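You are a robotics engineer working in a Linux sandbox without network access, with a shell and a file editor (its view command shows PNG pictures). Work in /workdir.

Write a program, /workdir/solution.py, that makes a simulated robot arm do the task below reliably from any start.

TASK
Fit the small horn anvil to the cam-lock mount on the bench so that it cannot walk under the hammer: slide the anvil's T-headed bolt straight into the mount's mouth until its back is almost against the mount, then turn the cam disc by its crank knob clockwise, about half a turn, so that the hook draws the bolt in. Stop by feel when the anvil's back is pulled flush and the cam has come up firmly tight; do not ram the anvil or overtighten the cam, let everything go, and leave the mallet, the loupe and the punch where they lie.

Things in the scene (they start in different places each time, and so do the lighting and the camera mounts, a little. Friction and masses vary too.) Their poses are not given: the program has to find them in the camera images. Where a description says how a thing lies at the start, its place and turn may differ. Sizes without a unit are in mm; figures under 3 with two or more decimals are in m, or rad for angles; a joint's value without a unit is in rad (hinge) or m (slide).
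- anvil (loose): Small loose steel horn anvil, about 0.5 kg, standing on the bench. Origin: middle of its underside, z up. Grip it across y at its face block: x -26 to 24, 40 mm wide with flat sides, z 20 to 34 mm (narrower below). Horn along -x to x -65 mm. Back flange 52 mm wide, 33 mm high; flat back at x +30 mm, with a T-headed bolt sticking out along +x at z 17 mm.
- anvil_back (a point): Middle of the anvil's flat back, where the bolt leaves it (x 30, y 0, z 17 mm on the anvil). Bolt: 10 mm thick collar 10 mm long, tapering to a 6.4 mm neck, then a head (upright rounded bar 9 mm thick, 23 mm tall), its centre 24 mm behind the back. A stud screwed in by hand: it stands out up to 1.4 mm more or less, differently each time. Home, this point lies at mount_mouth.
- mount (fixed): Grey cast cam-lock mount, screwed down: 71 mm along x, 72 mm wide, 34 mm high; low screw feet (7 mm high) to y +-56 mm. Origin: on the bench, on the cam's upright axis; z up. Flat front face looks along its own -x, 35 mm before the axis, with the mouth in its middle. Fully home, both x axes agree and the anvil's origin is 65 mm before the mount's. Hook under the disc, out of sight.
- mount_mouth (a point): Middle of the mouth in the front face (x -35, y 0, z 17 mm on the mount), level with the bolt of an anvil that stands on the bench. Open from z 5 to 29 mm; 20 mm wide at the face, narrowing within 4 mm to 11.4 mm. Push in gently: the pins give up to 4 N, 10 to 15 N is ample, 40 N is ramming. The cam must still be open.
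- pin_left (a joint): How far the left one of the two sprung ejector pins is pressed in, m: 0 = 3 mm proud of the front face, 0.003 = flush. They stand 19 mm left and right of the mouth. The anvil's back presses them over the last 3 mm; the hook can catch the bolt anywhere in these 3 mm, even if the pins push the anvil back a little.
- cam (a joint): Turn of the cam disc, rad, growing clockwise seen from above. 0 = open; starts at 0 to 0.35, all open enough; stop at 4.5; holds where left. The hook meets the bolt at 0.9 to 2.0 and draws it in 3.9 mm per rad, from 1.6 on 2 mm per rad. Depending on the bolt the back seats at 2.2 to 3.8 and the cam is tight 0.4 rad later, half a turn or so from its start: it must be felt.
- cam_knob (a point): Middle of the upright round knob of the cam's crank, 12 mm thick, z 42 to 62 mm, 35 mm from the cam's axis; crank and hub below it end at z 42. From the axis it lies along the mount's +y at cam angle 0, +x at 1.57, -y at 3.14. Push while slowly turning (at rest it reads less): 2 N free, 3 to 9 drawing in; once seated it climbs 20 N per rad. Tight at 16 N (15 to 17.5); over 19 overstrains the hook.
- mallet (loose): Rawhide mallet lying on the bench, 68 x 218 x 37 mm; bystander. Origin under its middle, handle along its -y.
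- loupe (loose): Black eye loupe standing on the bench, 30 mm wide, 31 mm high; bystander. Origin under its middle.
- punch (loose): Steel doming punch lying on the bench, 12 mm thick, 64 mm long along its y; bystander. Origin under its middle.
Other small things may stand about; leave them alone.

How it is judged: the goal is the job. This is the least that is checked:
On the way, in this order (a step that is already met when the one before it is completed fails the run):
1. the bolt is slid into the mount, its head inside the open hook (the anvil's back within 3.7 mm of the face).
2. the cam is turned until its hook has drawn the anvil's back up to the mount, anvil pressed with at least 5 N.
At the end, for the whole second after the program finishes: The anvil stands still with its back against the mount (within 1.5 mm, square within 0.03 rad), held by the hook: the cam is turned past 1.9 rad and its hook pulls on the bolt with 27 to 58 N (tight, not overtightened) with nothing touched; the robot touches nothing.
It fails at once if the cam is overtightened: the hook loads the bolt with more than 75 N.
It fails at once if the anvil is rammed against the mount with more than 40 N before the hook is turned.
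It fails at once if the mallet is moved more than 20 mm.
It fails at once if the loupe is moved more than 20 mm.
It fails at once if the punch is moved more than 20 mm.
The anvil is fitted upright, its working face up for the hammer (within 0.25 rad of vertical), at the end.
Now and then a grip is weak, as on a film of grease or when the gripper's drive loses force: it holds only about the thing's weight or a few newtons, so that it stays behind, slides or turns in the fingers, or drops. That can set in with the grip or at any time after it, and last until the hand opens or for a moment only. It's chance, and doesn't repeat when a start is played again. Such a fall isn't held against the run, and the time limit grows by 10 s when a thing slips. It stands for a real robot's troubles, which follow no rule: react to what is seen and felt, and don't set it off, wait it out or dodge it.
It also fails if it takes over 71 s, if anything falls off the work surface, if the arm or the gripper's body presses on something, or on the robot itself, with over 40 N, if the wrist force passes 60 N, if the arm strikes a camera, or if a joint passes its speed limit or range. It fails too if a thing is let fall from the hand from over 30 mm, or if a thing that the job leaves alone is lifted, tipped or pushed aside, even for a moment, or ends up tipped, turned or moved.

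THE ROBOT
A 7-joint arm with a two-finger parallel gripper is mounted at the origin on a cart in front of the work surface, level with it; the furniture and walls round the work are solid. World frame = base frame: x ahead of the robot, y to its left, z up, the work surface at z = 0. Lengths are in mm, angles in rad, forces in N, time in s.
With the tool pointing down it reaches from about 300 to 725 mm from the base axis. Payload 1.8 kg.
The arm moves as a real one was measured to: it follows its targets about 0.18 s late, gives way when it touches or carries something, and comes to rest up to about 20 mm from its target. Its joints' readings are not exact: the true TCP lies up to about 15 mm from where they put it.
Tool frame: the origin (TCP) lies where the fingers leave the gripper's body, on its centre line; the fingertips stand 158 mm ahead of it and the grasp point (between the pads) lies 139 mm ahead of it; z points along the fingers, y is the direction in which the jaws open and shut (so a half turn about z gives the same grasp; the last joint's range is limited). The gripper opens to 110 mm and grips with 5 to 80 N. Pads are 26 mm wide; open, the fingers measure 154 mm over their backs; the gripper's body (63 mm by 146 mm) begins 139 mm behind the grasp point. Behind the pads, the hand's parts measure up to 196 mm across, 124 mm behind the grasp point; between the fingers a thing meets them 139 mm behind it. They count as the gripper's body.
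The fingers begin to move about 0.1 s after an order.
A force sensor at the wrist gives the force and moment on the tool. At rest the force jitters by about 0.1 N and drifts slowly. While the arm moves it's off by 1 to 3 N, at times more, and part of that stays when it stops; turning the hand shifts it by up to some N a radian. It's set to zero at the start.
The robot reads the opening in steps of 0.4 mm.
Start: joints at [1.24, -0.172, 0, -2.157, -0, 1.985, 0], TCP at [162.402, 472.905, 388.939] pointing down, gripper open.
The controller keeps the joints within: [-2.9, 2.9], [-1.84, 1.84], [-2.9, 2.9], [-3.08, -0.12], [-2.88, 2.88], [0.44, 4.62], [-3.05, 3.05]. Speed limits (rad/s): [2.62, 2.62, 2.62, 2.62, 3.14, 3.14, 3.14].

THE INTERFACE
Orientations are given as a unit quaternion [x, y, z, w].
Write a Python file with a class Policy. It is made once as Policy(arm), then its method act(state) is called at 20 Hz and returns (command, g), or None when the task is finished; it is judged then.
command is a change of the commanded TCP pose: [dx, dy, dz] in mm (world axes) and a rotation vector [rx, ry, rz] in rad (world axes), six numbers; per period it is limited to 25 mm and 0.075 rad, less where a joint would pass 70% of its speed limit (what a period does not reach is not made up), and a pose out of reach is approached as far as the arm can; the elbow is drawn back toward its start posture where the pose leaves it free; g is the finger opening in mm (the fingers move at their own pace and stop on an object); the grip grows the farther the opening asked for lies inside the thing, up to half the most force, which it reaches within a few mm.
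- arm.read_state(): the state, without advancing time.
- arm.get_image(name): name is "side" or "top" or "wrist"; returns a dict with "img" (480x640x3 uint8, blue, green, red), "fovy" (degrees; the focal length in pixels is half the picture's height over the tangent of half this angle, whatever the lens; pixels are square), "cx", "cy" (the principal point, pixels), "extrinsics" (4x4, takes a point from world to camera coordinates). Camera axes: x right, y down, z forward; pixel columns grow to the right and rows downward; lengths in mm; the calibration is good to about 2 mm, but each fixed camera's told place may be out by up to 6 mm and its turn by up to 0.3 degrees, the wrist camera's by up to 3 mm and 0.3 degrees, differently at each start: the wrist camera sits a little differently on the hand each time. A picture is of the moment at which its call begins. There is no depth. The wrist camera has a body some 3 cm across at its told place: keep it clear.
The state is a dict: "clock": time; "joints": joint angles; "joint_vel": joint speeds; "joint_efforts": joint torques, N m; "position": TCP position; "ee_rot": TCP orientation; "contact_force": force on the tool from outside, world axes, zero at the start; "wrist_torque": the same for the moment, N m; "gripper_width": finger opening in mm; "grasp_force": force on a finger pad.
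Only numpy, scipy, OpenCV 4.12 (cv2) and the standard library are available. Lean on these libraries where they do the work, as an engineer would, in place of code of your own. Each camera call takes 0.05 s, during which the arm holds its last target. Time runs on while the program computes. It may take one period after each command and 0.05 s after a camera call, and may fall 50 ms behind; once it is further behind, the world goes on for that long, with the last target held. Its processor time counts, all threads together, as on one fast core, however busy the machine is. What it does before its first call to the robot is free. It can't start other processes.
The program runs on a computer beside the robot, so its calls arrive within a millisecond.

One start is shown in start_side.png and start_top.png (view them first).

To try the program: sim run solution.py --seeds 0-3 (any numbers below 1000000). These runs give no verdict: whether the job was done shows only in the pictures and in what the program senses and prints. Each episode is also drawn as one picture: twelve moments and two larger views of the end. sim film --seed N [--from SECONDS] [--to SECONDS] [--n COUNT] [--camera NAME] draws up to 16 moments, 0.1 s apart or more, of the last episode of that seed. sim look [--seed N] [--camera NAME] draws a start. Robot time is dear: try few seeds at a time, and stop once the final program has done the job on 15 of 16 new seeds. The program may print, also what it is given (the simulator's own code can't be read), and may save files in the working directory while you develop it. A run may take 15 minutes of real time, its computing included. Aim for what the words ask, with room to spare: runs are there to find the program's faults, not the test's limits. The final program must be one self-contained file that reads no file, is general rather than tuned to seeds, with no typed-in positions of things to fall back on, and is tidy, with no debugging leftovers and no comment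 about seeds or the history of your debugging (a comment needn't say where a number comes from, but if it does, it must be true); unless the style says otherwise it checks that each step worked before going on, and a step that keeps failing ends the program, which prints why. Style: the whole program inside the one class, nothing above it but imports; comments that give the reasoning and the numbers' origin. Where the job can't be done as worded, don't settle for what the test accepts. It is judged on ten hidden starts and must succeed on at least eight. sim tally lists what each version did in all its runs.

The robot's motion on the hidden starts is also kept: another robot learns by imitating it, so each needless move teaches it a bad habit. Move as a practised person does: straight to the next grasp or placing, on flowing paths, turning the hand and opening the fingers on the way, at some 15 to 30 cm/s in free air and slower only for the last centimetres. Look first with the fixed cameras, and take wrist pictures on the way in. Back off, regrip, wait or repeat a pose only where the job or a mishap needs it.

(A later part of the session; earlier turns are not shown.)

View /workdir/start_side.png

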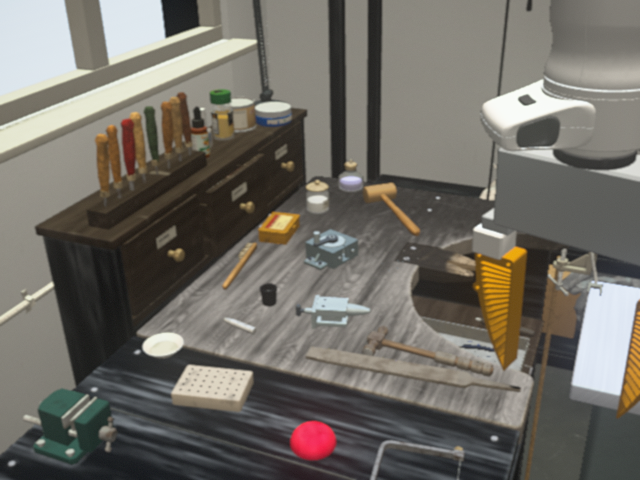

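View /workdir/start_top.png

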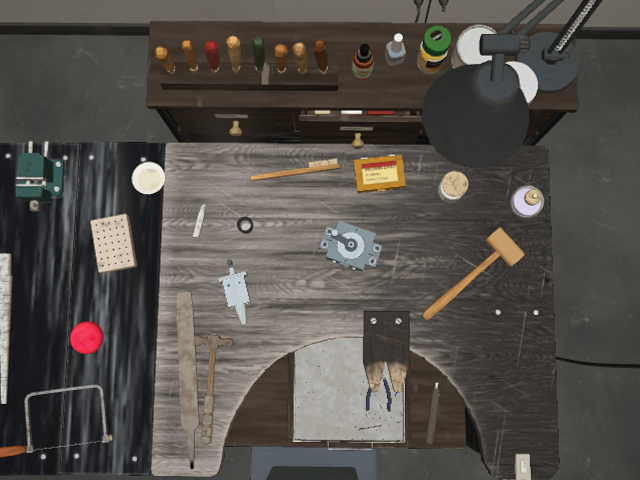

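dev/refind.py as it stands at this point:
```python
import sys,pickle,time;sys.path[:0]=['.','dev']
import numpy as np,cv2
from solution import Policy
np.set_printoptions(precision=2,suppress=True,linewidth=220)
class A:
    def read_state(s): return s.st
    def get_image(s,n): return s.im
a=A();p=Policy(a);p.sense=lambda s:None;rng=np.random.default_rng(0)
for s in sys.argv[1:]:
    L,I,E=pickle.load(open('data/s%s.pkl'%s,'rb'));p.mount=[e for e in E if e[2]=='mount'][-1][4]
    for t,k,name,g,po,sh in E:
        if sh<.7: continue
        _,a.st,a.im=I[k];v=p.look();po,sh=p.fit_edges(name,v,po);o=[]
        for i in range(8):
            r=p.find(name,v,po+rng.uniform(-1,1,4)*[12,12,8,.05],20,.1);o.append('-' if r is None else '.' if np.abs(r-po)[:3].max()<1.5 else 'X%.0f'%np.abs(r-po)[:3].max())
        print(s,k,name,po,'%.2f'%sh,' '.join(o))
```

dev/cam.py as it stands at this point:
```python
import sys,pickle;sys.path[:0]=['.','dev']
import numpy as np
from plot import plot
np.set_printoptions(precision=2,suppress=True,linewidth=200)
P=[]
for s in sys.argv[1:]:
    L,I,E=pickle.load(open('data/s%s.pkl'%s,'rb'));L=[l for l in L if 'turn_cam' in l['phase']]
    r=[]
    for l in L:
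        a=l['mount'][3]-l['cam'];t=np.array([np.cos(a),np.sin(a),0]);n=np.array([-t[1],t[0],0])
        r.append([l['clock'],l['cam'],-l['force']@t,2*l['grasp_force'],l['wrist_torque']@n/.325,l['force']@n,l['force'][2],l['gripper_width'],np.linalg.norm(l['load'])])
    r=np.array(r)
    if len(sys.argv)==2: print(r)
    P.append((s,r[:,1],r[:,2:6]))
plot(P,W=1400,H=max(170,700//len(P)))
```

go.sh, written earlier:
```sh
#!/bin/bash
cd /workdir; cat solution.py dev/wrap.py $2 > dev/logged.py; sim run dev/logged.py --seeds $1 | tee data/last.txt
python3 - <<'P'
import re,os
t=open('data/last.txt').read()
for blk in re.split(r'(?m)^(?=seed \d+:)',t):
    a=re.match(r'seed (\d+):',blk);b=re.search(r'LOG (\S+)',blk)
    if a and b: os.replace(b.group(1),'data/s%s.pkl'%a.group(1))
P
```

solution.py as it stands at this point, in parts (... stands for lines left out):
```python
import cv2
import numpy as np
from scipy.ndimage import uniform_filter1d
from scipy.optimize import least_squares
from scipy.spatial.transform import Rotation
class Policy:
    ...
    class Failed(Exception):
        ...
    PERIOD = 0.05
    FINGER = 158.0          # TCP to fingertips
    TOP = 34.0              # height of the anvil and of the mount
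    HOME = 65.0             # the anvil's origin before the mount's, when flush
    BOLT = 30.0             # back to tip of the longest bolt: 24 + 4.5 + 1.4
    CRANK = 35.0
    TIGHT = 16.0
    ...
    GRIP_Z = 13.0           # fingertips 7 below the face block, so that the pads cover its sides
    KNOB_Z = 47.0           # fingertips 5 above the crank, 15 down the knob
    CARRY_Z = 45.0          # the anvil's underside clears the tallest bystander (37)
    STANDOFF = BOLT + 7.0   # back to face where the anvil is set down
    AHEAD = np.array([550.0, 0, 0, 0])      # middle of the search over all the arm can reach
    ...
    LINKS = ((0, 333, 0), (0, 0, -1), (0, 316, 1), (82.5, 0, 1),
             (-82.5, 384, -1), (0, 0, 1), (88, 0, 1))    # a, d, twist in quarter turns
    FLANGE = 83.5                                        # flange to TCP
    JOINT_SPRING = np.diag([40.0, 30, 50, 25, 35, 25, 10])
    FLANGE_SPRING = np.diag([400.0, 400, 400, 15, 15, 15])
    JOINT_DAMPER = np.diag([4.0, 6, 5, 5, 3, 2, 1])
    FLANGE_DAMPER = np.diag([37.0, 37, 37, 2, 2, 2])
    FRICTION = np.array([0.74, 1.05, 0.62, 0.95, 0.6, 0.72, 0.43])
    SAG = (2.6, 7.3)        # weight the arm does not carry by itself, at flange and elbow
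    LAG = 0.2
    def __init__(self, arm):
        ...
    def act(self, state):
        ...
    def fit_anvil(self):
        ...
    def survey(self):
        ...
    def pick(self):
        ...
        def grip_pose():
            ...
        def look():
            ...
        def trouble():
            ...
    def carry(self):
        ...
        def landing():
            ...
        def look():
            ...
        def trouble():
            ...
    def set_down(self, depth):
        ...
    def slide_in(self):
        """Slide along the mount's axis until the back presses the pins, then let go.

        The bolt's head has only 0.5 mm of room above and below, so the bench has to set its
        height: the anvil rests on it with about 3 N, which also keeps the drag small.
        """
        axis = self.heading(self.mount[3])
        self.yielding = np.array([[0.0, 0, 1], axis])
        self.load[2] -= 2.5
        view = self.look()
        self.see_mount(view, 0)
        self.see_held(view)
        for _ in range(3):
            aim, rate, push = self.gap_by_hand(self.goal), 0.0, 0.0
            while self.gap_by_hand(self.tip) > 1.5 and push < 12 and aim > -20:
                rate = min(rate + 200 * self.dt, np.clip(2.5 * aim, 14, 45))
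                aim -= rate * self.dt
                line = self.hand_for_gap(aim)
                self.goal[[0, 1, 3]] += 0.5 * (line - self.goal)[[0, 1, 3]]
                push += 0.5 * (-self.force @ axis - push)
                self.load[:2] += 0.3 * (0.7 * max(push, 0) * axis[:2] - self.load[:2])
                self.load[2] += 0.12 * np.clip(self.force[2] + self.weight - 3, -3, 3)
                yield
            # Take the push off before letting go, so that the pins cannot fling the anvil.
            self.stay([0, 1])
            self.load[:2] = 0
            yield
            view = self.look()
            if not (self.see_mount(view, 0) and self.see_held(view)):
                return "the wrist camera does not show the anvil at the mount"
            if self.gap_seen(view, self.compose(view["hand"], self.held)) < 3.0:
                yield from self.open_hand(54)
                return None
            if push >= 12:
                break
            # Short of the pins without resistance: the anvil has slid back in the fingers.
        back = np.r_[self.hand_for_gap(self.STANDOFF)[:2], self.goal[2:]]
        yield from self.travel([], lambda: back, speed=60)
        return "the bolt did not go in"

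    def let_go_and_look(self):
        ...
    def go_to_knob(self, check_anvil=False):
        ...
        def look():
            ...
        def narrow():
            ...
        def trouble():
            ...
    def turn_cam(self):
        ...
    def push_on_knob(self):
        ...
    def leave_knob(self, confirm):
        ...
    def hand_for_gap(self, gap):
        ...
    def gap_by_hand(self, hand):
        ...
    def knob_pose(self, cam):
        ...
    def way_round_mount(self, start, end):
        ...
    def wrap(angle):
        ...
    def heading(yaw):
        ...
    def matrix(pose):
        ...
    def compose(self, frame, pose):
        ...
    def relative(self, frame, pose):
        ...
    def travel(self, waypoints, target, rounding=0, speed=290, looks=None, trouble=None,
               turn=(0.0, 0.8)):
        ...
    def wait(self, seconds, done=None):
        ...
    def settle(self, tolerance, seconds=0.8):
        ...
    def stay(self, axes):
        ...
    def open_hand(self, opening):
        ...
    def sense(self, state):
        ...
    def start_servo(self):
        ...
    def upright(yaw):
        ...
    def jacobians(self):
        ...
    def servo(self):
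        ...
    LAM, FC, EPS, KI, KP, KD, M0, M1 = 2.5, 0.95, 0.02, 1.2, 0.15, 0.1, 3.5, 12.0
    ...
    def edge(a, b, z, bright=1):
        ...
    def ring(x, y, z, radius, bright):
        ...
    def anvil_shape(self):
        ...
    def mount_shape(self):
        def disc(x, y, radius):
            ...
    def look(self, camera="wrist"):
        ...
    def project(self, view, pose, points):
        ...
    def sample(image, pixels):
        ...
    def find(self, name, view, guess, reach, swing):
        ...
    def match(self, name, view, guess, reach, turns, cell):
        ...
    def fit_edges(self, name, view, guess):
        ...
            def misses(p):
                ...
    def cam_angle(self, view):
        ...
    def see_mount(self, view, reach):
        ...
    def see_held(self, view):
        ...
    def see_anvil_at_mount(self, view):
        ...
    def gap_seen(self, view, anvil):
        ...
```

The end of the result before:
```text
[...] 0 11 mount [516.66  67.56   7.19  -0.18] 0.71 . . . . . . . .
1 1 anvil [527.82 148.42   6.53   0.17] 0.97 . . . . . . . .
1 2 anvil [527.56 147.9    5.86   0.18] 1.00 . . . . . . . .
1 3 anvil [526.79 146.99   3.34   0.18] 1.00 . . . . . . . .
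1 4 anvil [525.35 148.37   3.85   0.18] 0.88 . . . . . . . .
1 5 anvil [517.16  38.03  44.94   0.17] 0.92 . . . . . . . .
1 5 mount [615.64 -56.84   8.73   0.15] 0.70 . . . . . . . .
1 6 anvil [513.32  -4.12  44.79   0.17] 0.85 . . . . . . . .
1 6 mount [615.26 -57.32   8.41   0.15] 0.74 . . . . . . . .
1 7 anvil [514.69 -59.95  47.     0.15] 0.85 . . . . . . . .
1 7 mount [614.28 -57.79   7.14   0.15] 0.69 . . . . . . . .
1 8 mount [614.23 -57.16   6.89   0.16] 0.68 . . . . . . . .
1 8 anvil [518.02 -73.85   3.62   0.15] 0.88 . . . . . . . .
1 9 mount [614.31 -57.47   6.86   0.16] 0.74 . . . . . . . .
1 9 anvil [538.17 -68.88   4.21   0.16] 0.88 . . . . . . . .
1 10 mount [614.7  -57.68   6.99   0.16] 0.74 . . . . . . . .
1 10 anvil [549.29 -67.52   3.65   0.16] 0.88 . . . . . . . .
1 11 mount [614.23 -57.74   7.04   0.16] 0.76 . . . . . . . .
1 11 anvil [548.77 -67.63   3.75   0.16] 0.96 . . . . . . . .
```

```bash
cd /workdir; sed -i '/edges += \[self.ring(x, y, 10/d' solution.py; python3 dev/refind.py 0 1 | grep mount; dev/go.sh 0 dev/inj_pics.py; python3 dev/show.py 0 | grep -v share; cp m.png m3.png; python3 dev/cam.py 0 >/dev/null
```

View /workdir/m3.png

View /workdir/m.png

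View /workdir/m2.png

```text
0 5 mount [516.15  65.99   5.67  -0.18] 0.93 . . . . . . . .
0 6 mount [516.75  66.75   6.95  -0.18] 0.93 . . . . . . . .
0 7 mount [516.89  67.1    7.28  -0.18] 0.91 . . . . . . . .
0 8 mount [516.98  68.28   7.08  -0.18] 0.90 . . . . . . . .
0 9 mount [517.13  67.76   7.09  -0.18] 0.95 . . . . . . . .
0 10 mount [517.26  67.51   7.28  -0.18] 0.95 . . . . . . . .
0 11 mount [516.65  67.56   7.27  -0.18] 0.95 . . . . . . . .
1 5 mount [615.62 -56.81   8.75   0.16] 0.88 . . . . . . . .
1 6 mount [615.23 -57.34   8.32   0.15] 0.93 . . . . . . . .
1 7 mount [614.27 -57.79   7.18   0.15] 0.93 . . . . . . . .
1 8 mount [614.22 -57.16   6.72   0.16] 0.93 . . . . . . . .
1 9 mount [614.3  -57.45   6.88   0.16] 0.95 . . . . . . . .
1 10 mount [614.69 -57.68   6.96   0.16] 0.93 . . . . . . . .
1 11 mount [614.22 -57.74   7.02   0.16] 0.95 . . . . . . . .
seed 0: ran (20.77 s, 0.32 s of it while the program computed)
  peaks (forces smoothed over 0.04 s; joint_speed as a share of its limit): {'wrist_N': 16.95, 'joint_speed': 0.46}
  printed:
    8.52 gap 0.35  yaw 0.001 cam 0.18
    9.02 gap 0.40  yaw -0.000 cam 0.18
    19.37 gap 0.40  yaw -0.003 cam 3.96
    LOG data/r_1799218489507.pkl t=19.4
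seed 0 drawn, picture: /workdir/pics/film_6_0.png
1 run
0.42 pick/travel [162.18 472.25 226.4    1.24] held [0. 0. 0. 0.]
3.47 pick/settle/wait [655.31  49.76  24.59  -0.31] held [0. 0. 0. 0.]
3.62 pick/wait [655.86  50.87  18.66  -0.31] held [0. 0. 0. 0.]
3.92 carry/travel [655.41  51.84  17.71  -0.31] held [ -0.86   0.   -12.57  -0.  ]
6.42 carry/set_down [416.5   85.08  21.37  -0.18] held [ -0.73   0.02 -12.27  -0.  ]
6.82 slide_in [418.94  85.62  15.82  -0.18] held [ -0.97   0.02 -12.88   0.  ]
8.52 slide_in/open_hand/wait [453.2   80.51  16.11  -0.19] held [ -1.47   0.04 -13.7    0.  ]
8.72 go_to_knob/travel [453.8   80.59  16.79  -0.19] held [ -1.47   0.04 -13.7    0.  ]
10.37 go_to_knob/settle/wait [529.26  97.54  58.52   1.21] held [ -1.47   0.04 -13.7    0.  ]
10.42 turn_cam/wait [527.77  97.36  55.16   1.21] held [ -1.47   0.04 -13.7    0.  ]
10.52 turn_cam [528.06  97.82  53.21   1.21] held [ -1.47   0.04 -13.7    0.  ]
18.27 turn_cam/open_hand/wait [486.67  47.86  53.7   -2.67] held [ -1.47   0.04 -13.7    0.  ]
18.47 leave_knob/travel [486.53  49.28  53.7   -2.67] held [ -1.47   0.04 -13.7    0.  ]
19.17 leave_knob/wait [487.36  52.1  112.35  -2.66] held [ -1.47   0.04 -13.7    0.  ]
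19.37  [487.6   52.17 116.7   -2.66] held [ -1.47   0.04 -13.7    0.  ]
```

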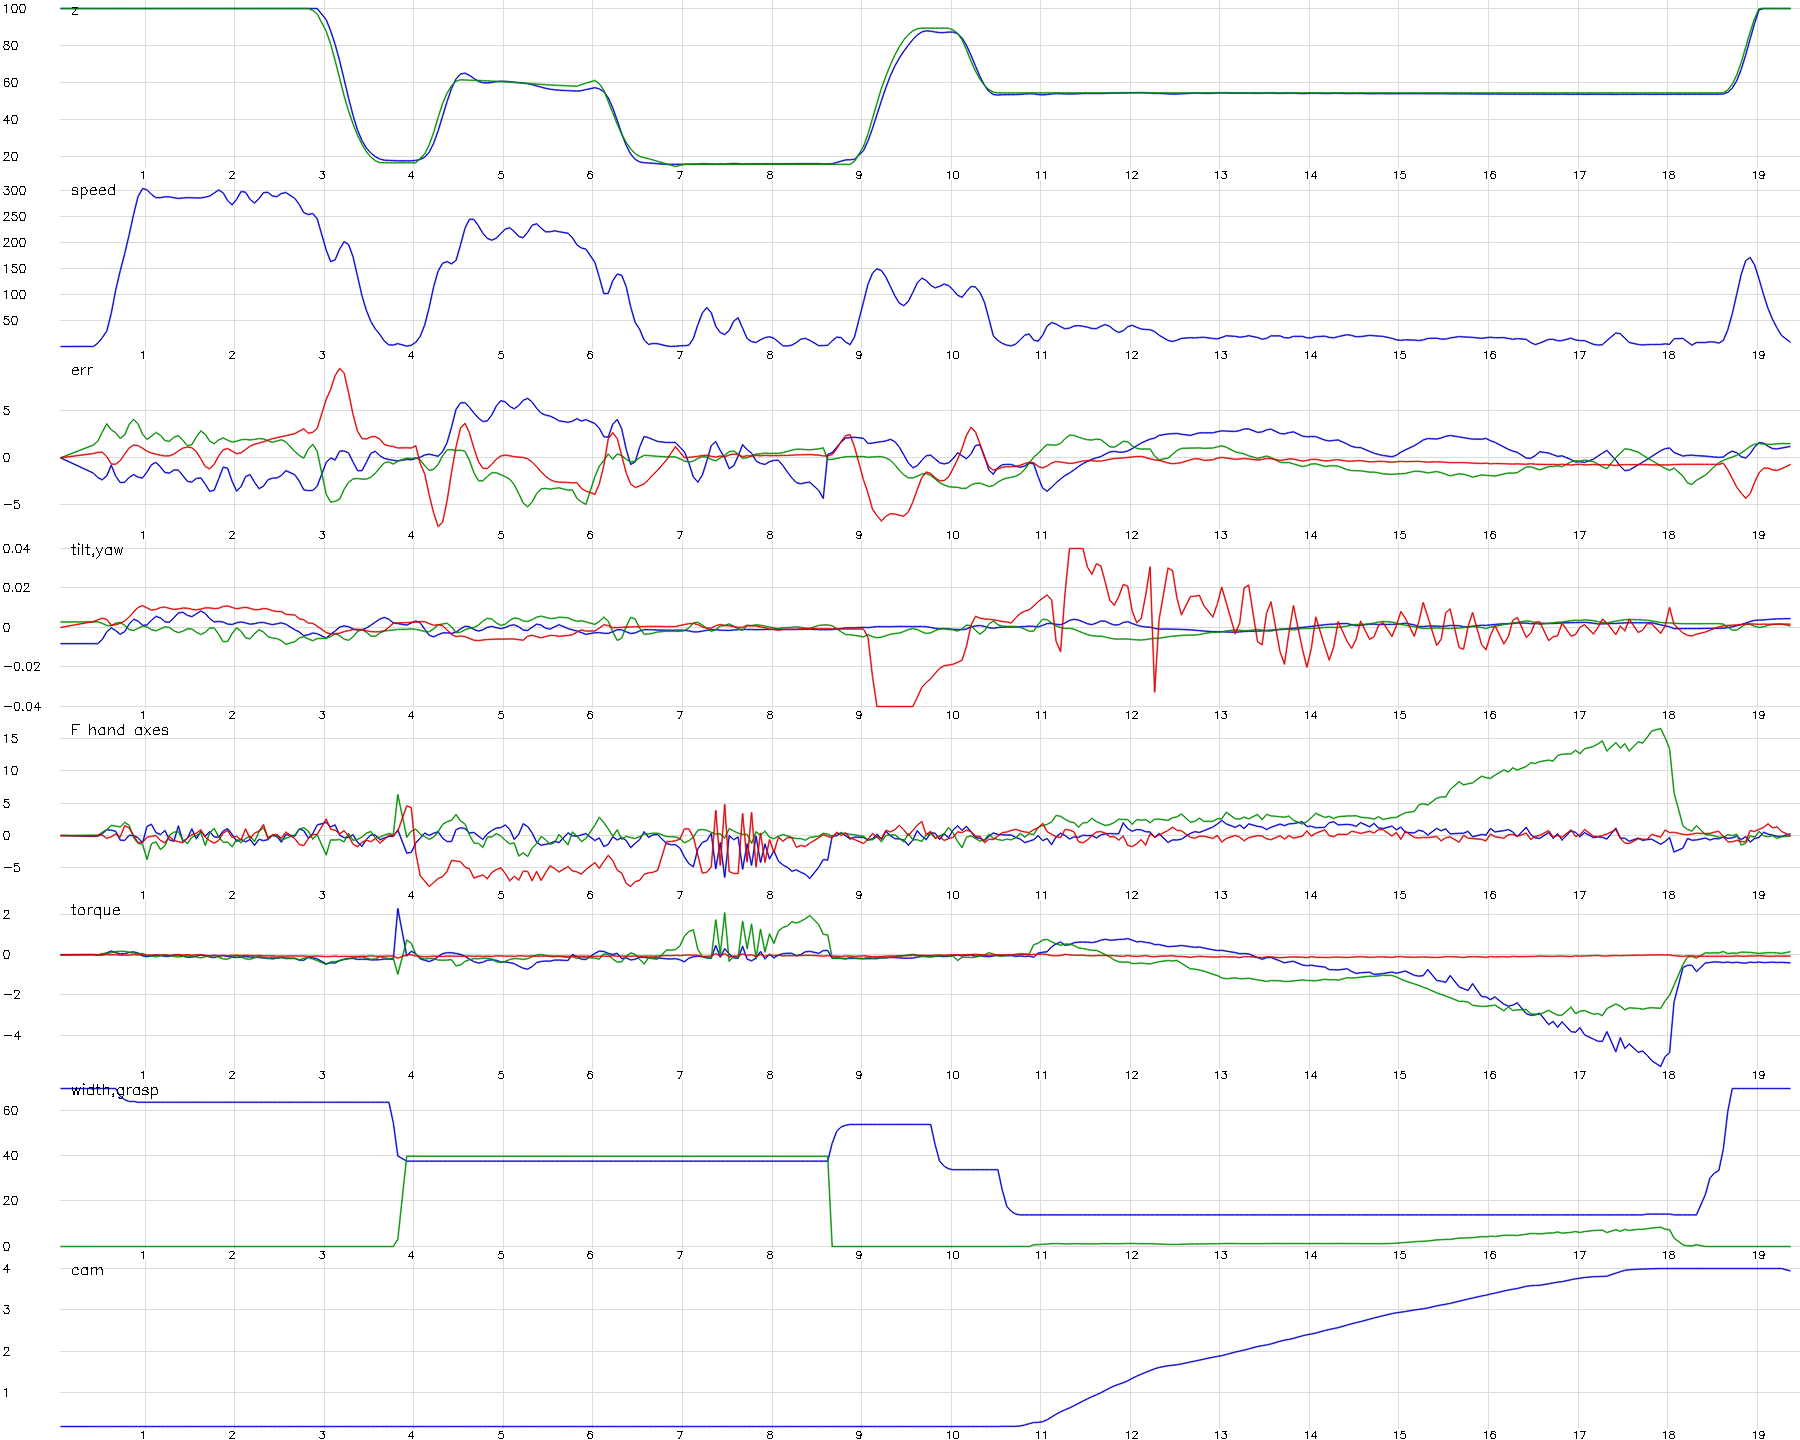

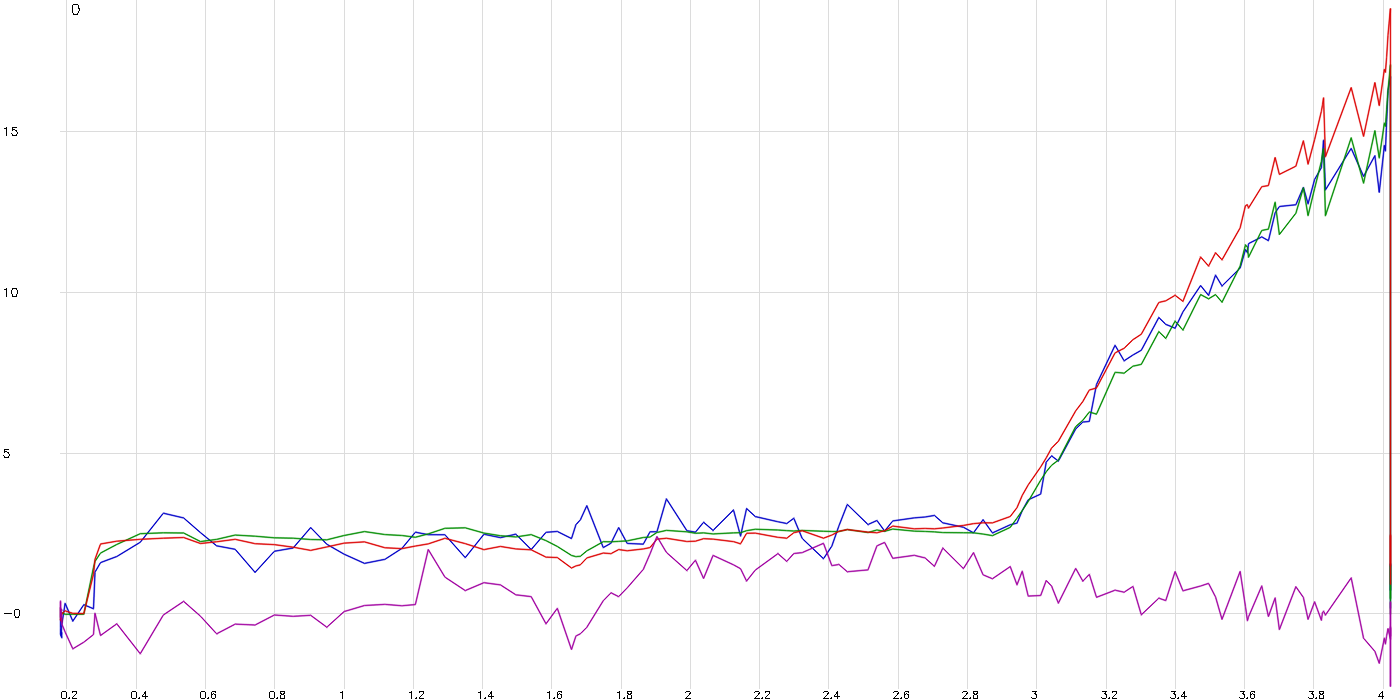

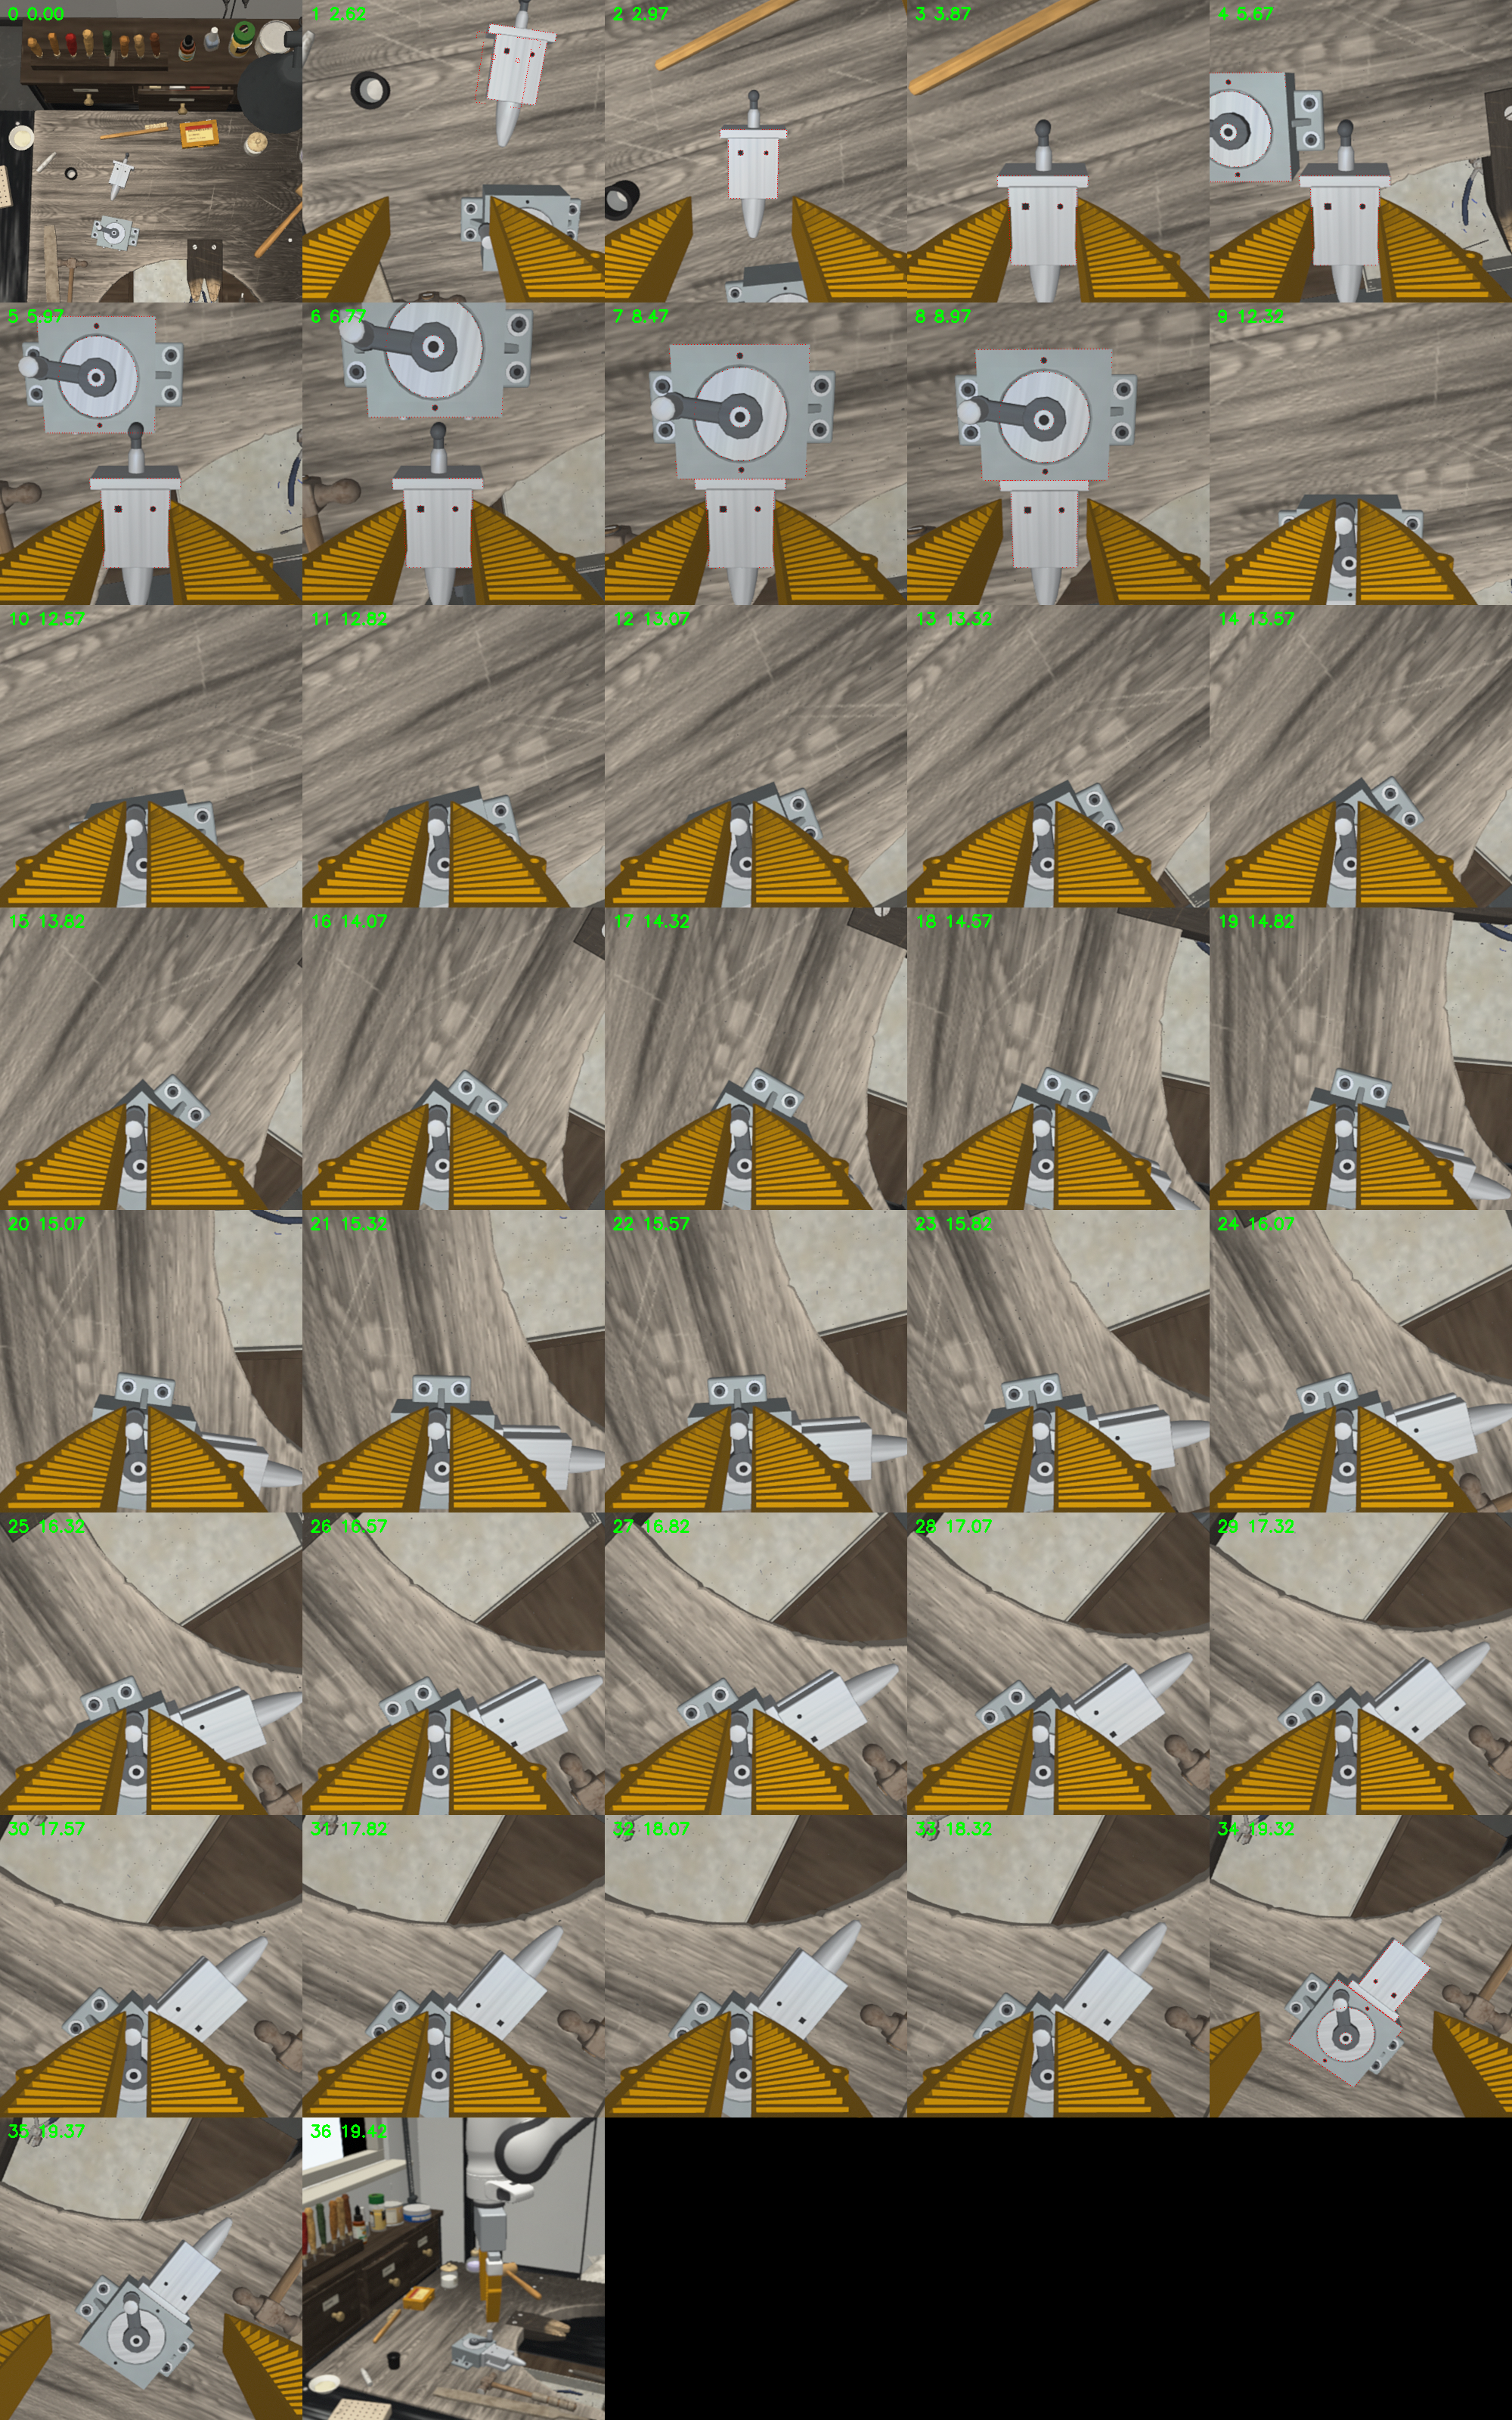

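```bash
cd /workdir; sed -i 's/self.gap_by_hand(self.tip) > 1.5 and/self.gap_by_hand(self.tip) > self.STOPGAP and/; s/^    LAM, FC/    STOPGAP = 2.5\n    LAM, FC/' solution.py
cat > dev/inj_same.py <<'E'
P1=Policy
class Policy(P1):
    STOPGAP=3.6
    def go_to_knob(s,check_anvil=False):
        s.spot=s.goal+[0,0,40,0];p=s.spot.copy()
        yield from s.travel([],lambda:p);yield from s.wait(.5);v=s.look();s.see_mount(v,10);s.see_anvil_at_mount(v);s.look('side')
        yield from super().go_to_knob(False)
    def leave_knob(s,confirm):
        yield from super().leave_knob(confirm)
        s.opening=54;p=s.spot.copy()
        yield from s.travel([np.r_[p[:2],120]],lambda:p,rounding=30,turn=(0,.5));yield from s.wait(.5);v=s.look();s.see_mount(v,10);s.see_anvil_at_mount(v);s.look('side')
E
dev/go.sh 17 dev/inj_same.py; python3 dev/show.py 17 | grep -v share; cp m.png m3.png; python3 dev/cam.py 17 >/dev/null
```

View /workdir/m.png

View /workdir/m2.png

```text
seed 17: ran (26.95 s, 0.35 s of it while the program computed)
  peaks (forces smoothed over 0.04 s; joint_speed as a share of its limit): {'wrist_N': 17.33, 'joint_speed': 0.44}
  printed:
    Taking a new grip: the anvil has shifted in the hand
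    11.90 gap 2.61  yaw 0.005 cam 0.04
    13.20 gap 2.16  yaw 0.008 cam 0.04
    22.95 gap 0.36  yaw -0.001 cam 3.16
    25.50 gap 0.23  yaw 0.001 cam 3.16
    LOG data/r_1799218597537.pkl t=25.6
seed 17 drawn, picture: /workdir/pics/film_7_17.png
1 run
0.40 pick/travel [162.17 472.25 226.4    1.24] held [0. 0. 0. 0.]
2.90 pick/settle/wait [451.    78.01  21.61   0.1 ] held [0. 0. 0. 0.]
3.00 pick/wait [452.28  78.19  17.75   0.11] held [0. 0. 0. 0.]
3.30 carry/travel [451.03  78.33  15.94   0.11] held [ -1.48   0.   -10.85  -0.  ]
4.95 carry/set_down [ 432.18 -105.72   21.54   -0.01] held [ -1.27   0.08 -10.61  -0.  ]
5.35 let_go_and_look/open_hand/wait [ 434.85 -105.91   15.78   -0.01] held [ -1.27   0.08 -10.61  -0.  ]
5.55 let_go_and_look/travel [ 434.69 -106.18   15.74   -0.01] held [ -1.27   0.08 -10.61  -0.  ]
6.20 let_go_and_look/wait [ 436.6  -106.05   66.85   -0.01] held [ -1.27   0.08 -10.61  -0.  ]
6.40 let_go_and_look/travel [ 436.48 -106.11   71.92   -0.01] held [ -1.27   0.08 -10.61  -0.  ]
7.10 let_go_and_look/wait [ 436.74 -105.86  138.72   -0.01] held [ -1.27   0.08 -10.61  -0.  ]
7.30 let_go_and_look [ 436.34 -106.36  143.16   -0.01] held [ -1.27   0.08 -10.61  -0.  ]
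7.35 pick/travel [ 436.25 -106.63  143.16   -0.01] held [ -1.27   0.08 -10.61  -0.  ]
8.35 pick/settle/wait [ 427.76 -108.15   18.86   -0.02] held [ -1.27   0.08 -10.61  -0.  ]
8.45 pick/wait [ 429.19 -108.7    14.59   -0.02] held [ -1.27   0.08 -10.61  -0.  ]
8.75 carry/travel [ 429.28 -108.16   13.03   -0.02] held [ 1.36  0.   -9.36  0.  ]
9.70 carry/set_down [ 430.33 -105.1    22.13   -0.02] held [ 1.5  -0.18 -9.63  0.01]
10.25 slide_in [ 430.2  -105.78   13.19   -0.02] held [ 1.43 -0.   -9.28  0.01]
11.90 slide_in/open_hand/wait [ 465.92 -105.96   15.59   -0.01] held [ 1.78 -0.06 -9.55  0.  ]
12.10 go_to_knob/travel [ 465.94 -106.42   16.15   -0.02] held [ 1.78 -0.06 -9.55  0.  ]
12.65 go_to_knob/wait [ 466.99 -106.27   49.16   -0.02] held [ 1.78 -0.06 -9.55  0.  ]
13.25 go_to_knob/go_to_knob/travel [ 465.08 -105.51   52.81   -0.02] held [ 1.78 -0.06 -9.55  0.  ]
14.90 go_to_knob/go_to_knob/settle/wait [533.52 -73.    60.31   1.55] held [ 1.78 -0.06 -9.55  0.  ]
14.95 turn_cam/wait [532.47 -72.98  57.21   1.55] held [ 1.78 -0.06 -9.55  0.  ]
15.05 turn_cam [532.77 -73.21  55.28   1.55] held [ 1.78 -0.06 -9.55  0.  ]
21.85 turn_cam/open_hand/wait [ 529.83 -141.7    56.04   -1.89] held [ 1.78 -0.06 -9.55  0.  ]
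22.05 leave_knob/leave_knob/travel [ 528.27 -140.55   55.52   -1.89] held [ 1.78 -0.06 -9.55  0.  ]
22.75 leave_knob/leave_knob/wait [ 526.88 -141.31  113.33   -1.89] held [ 1.78 -0.06 -9.55  0.  ]
22.95 leave_knob/travel [ 526.64 -140.98  117.57   -1.89] held [ 1.78 -0.06 -9.55  0.  ]
24.95 leave_knob/wait [ 464.21 -107.46   57.35   -0.02] held [ 1.78 -0.06 -9.55  0.  ]
25.55  [ 464.17 -107.52   52.93   -0.02] held [ 1.78 -0.06 -9.55  0.  ]
```

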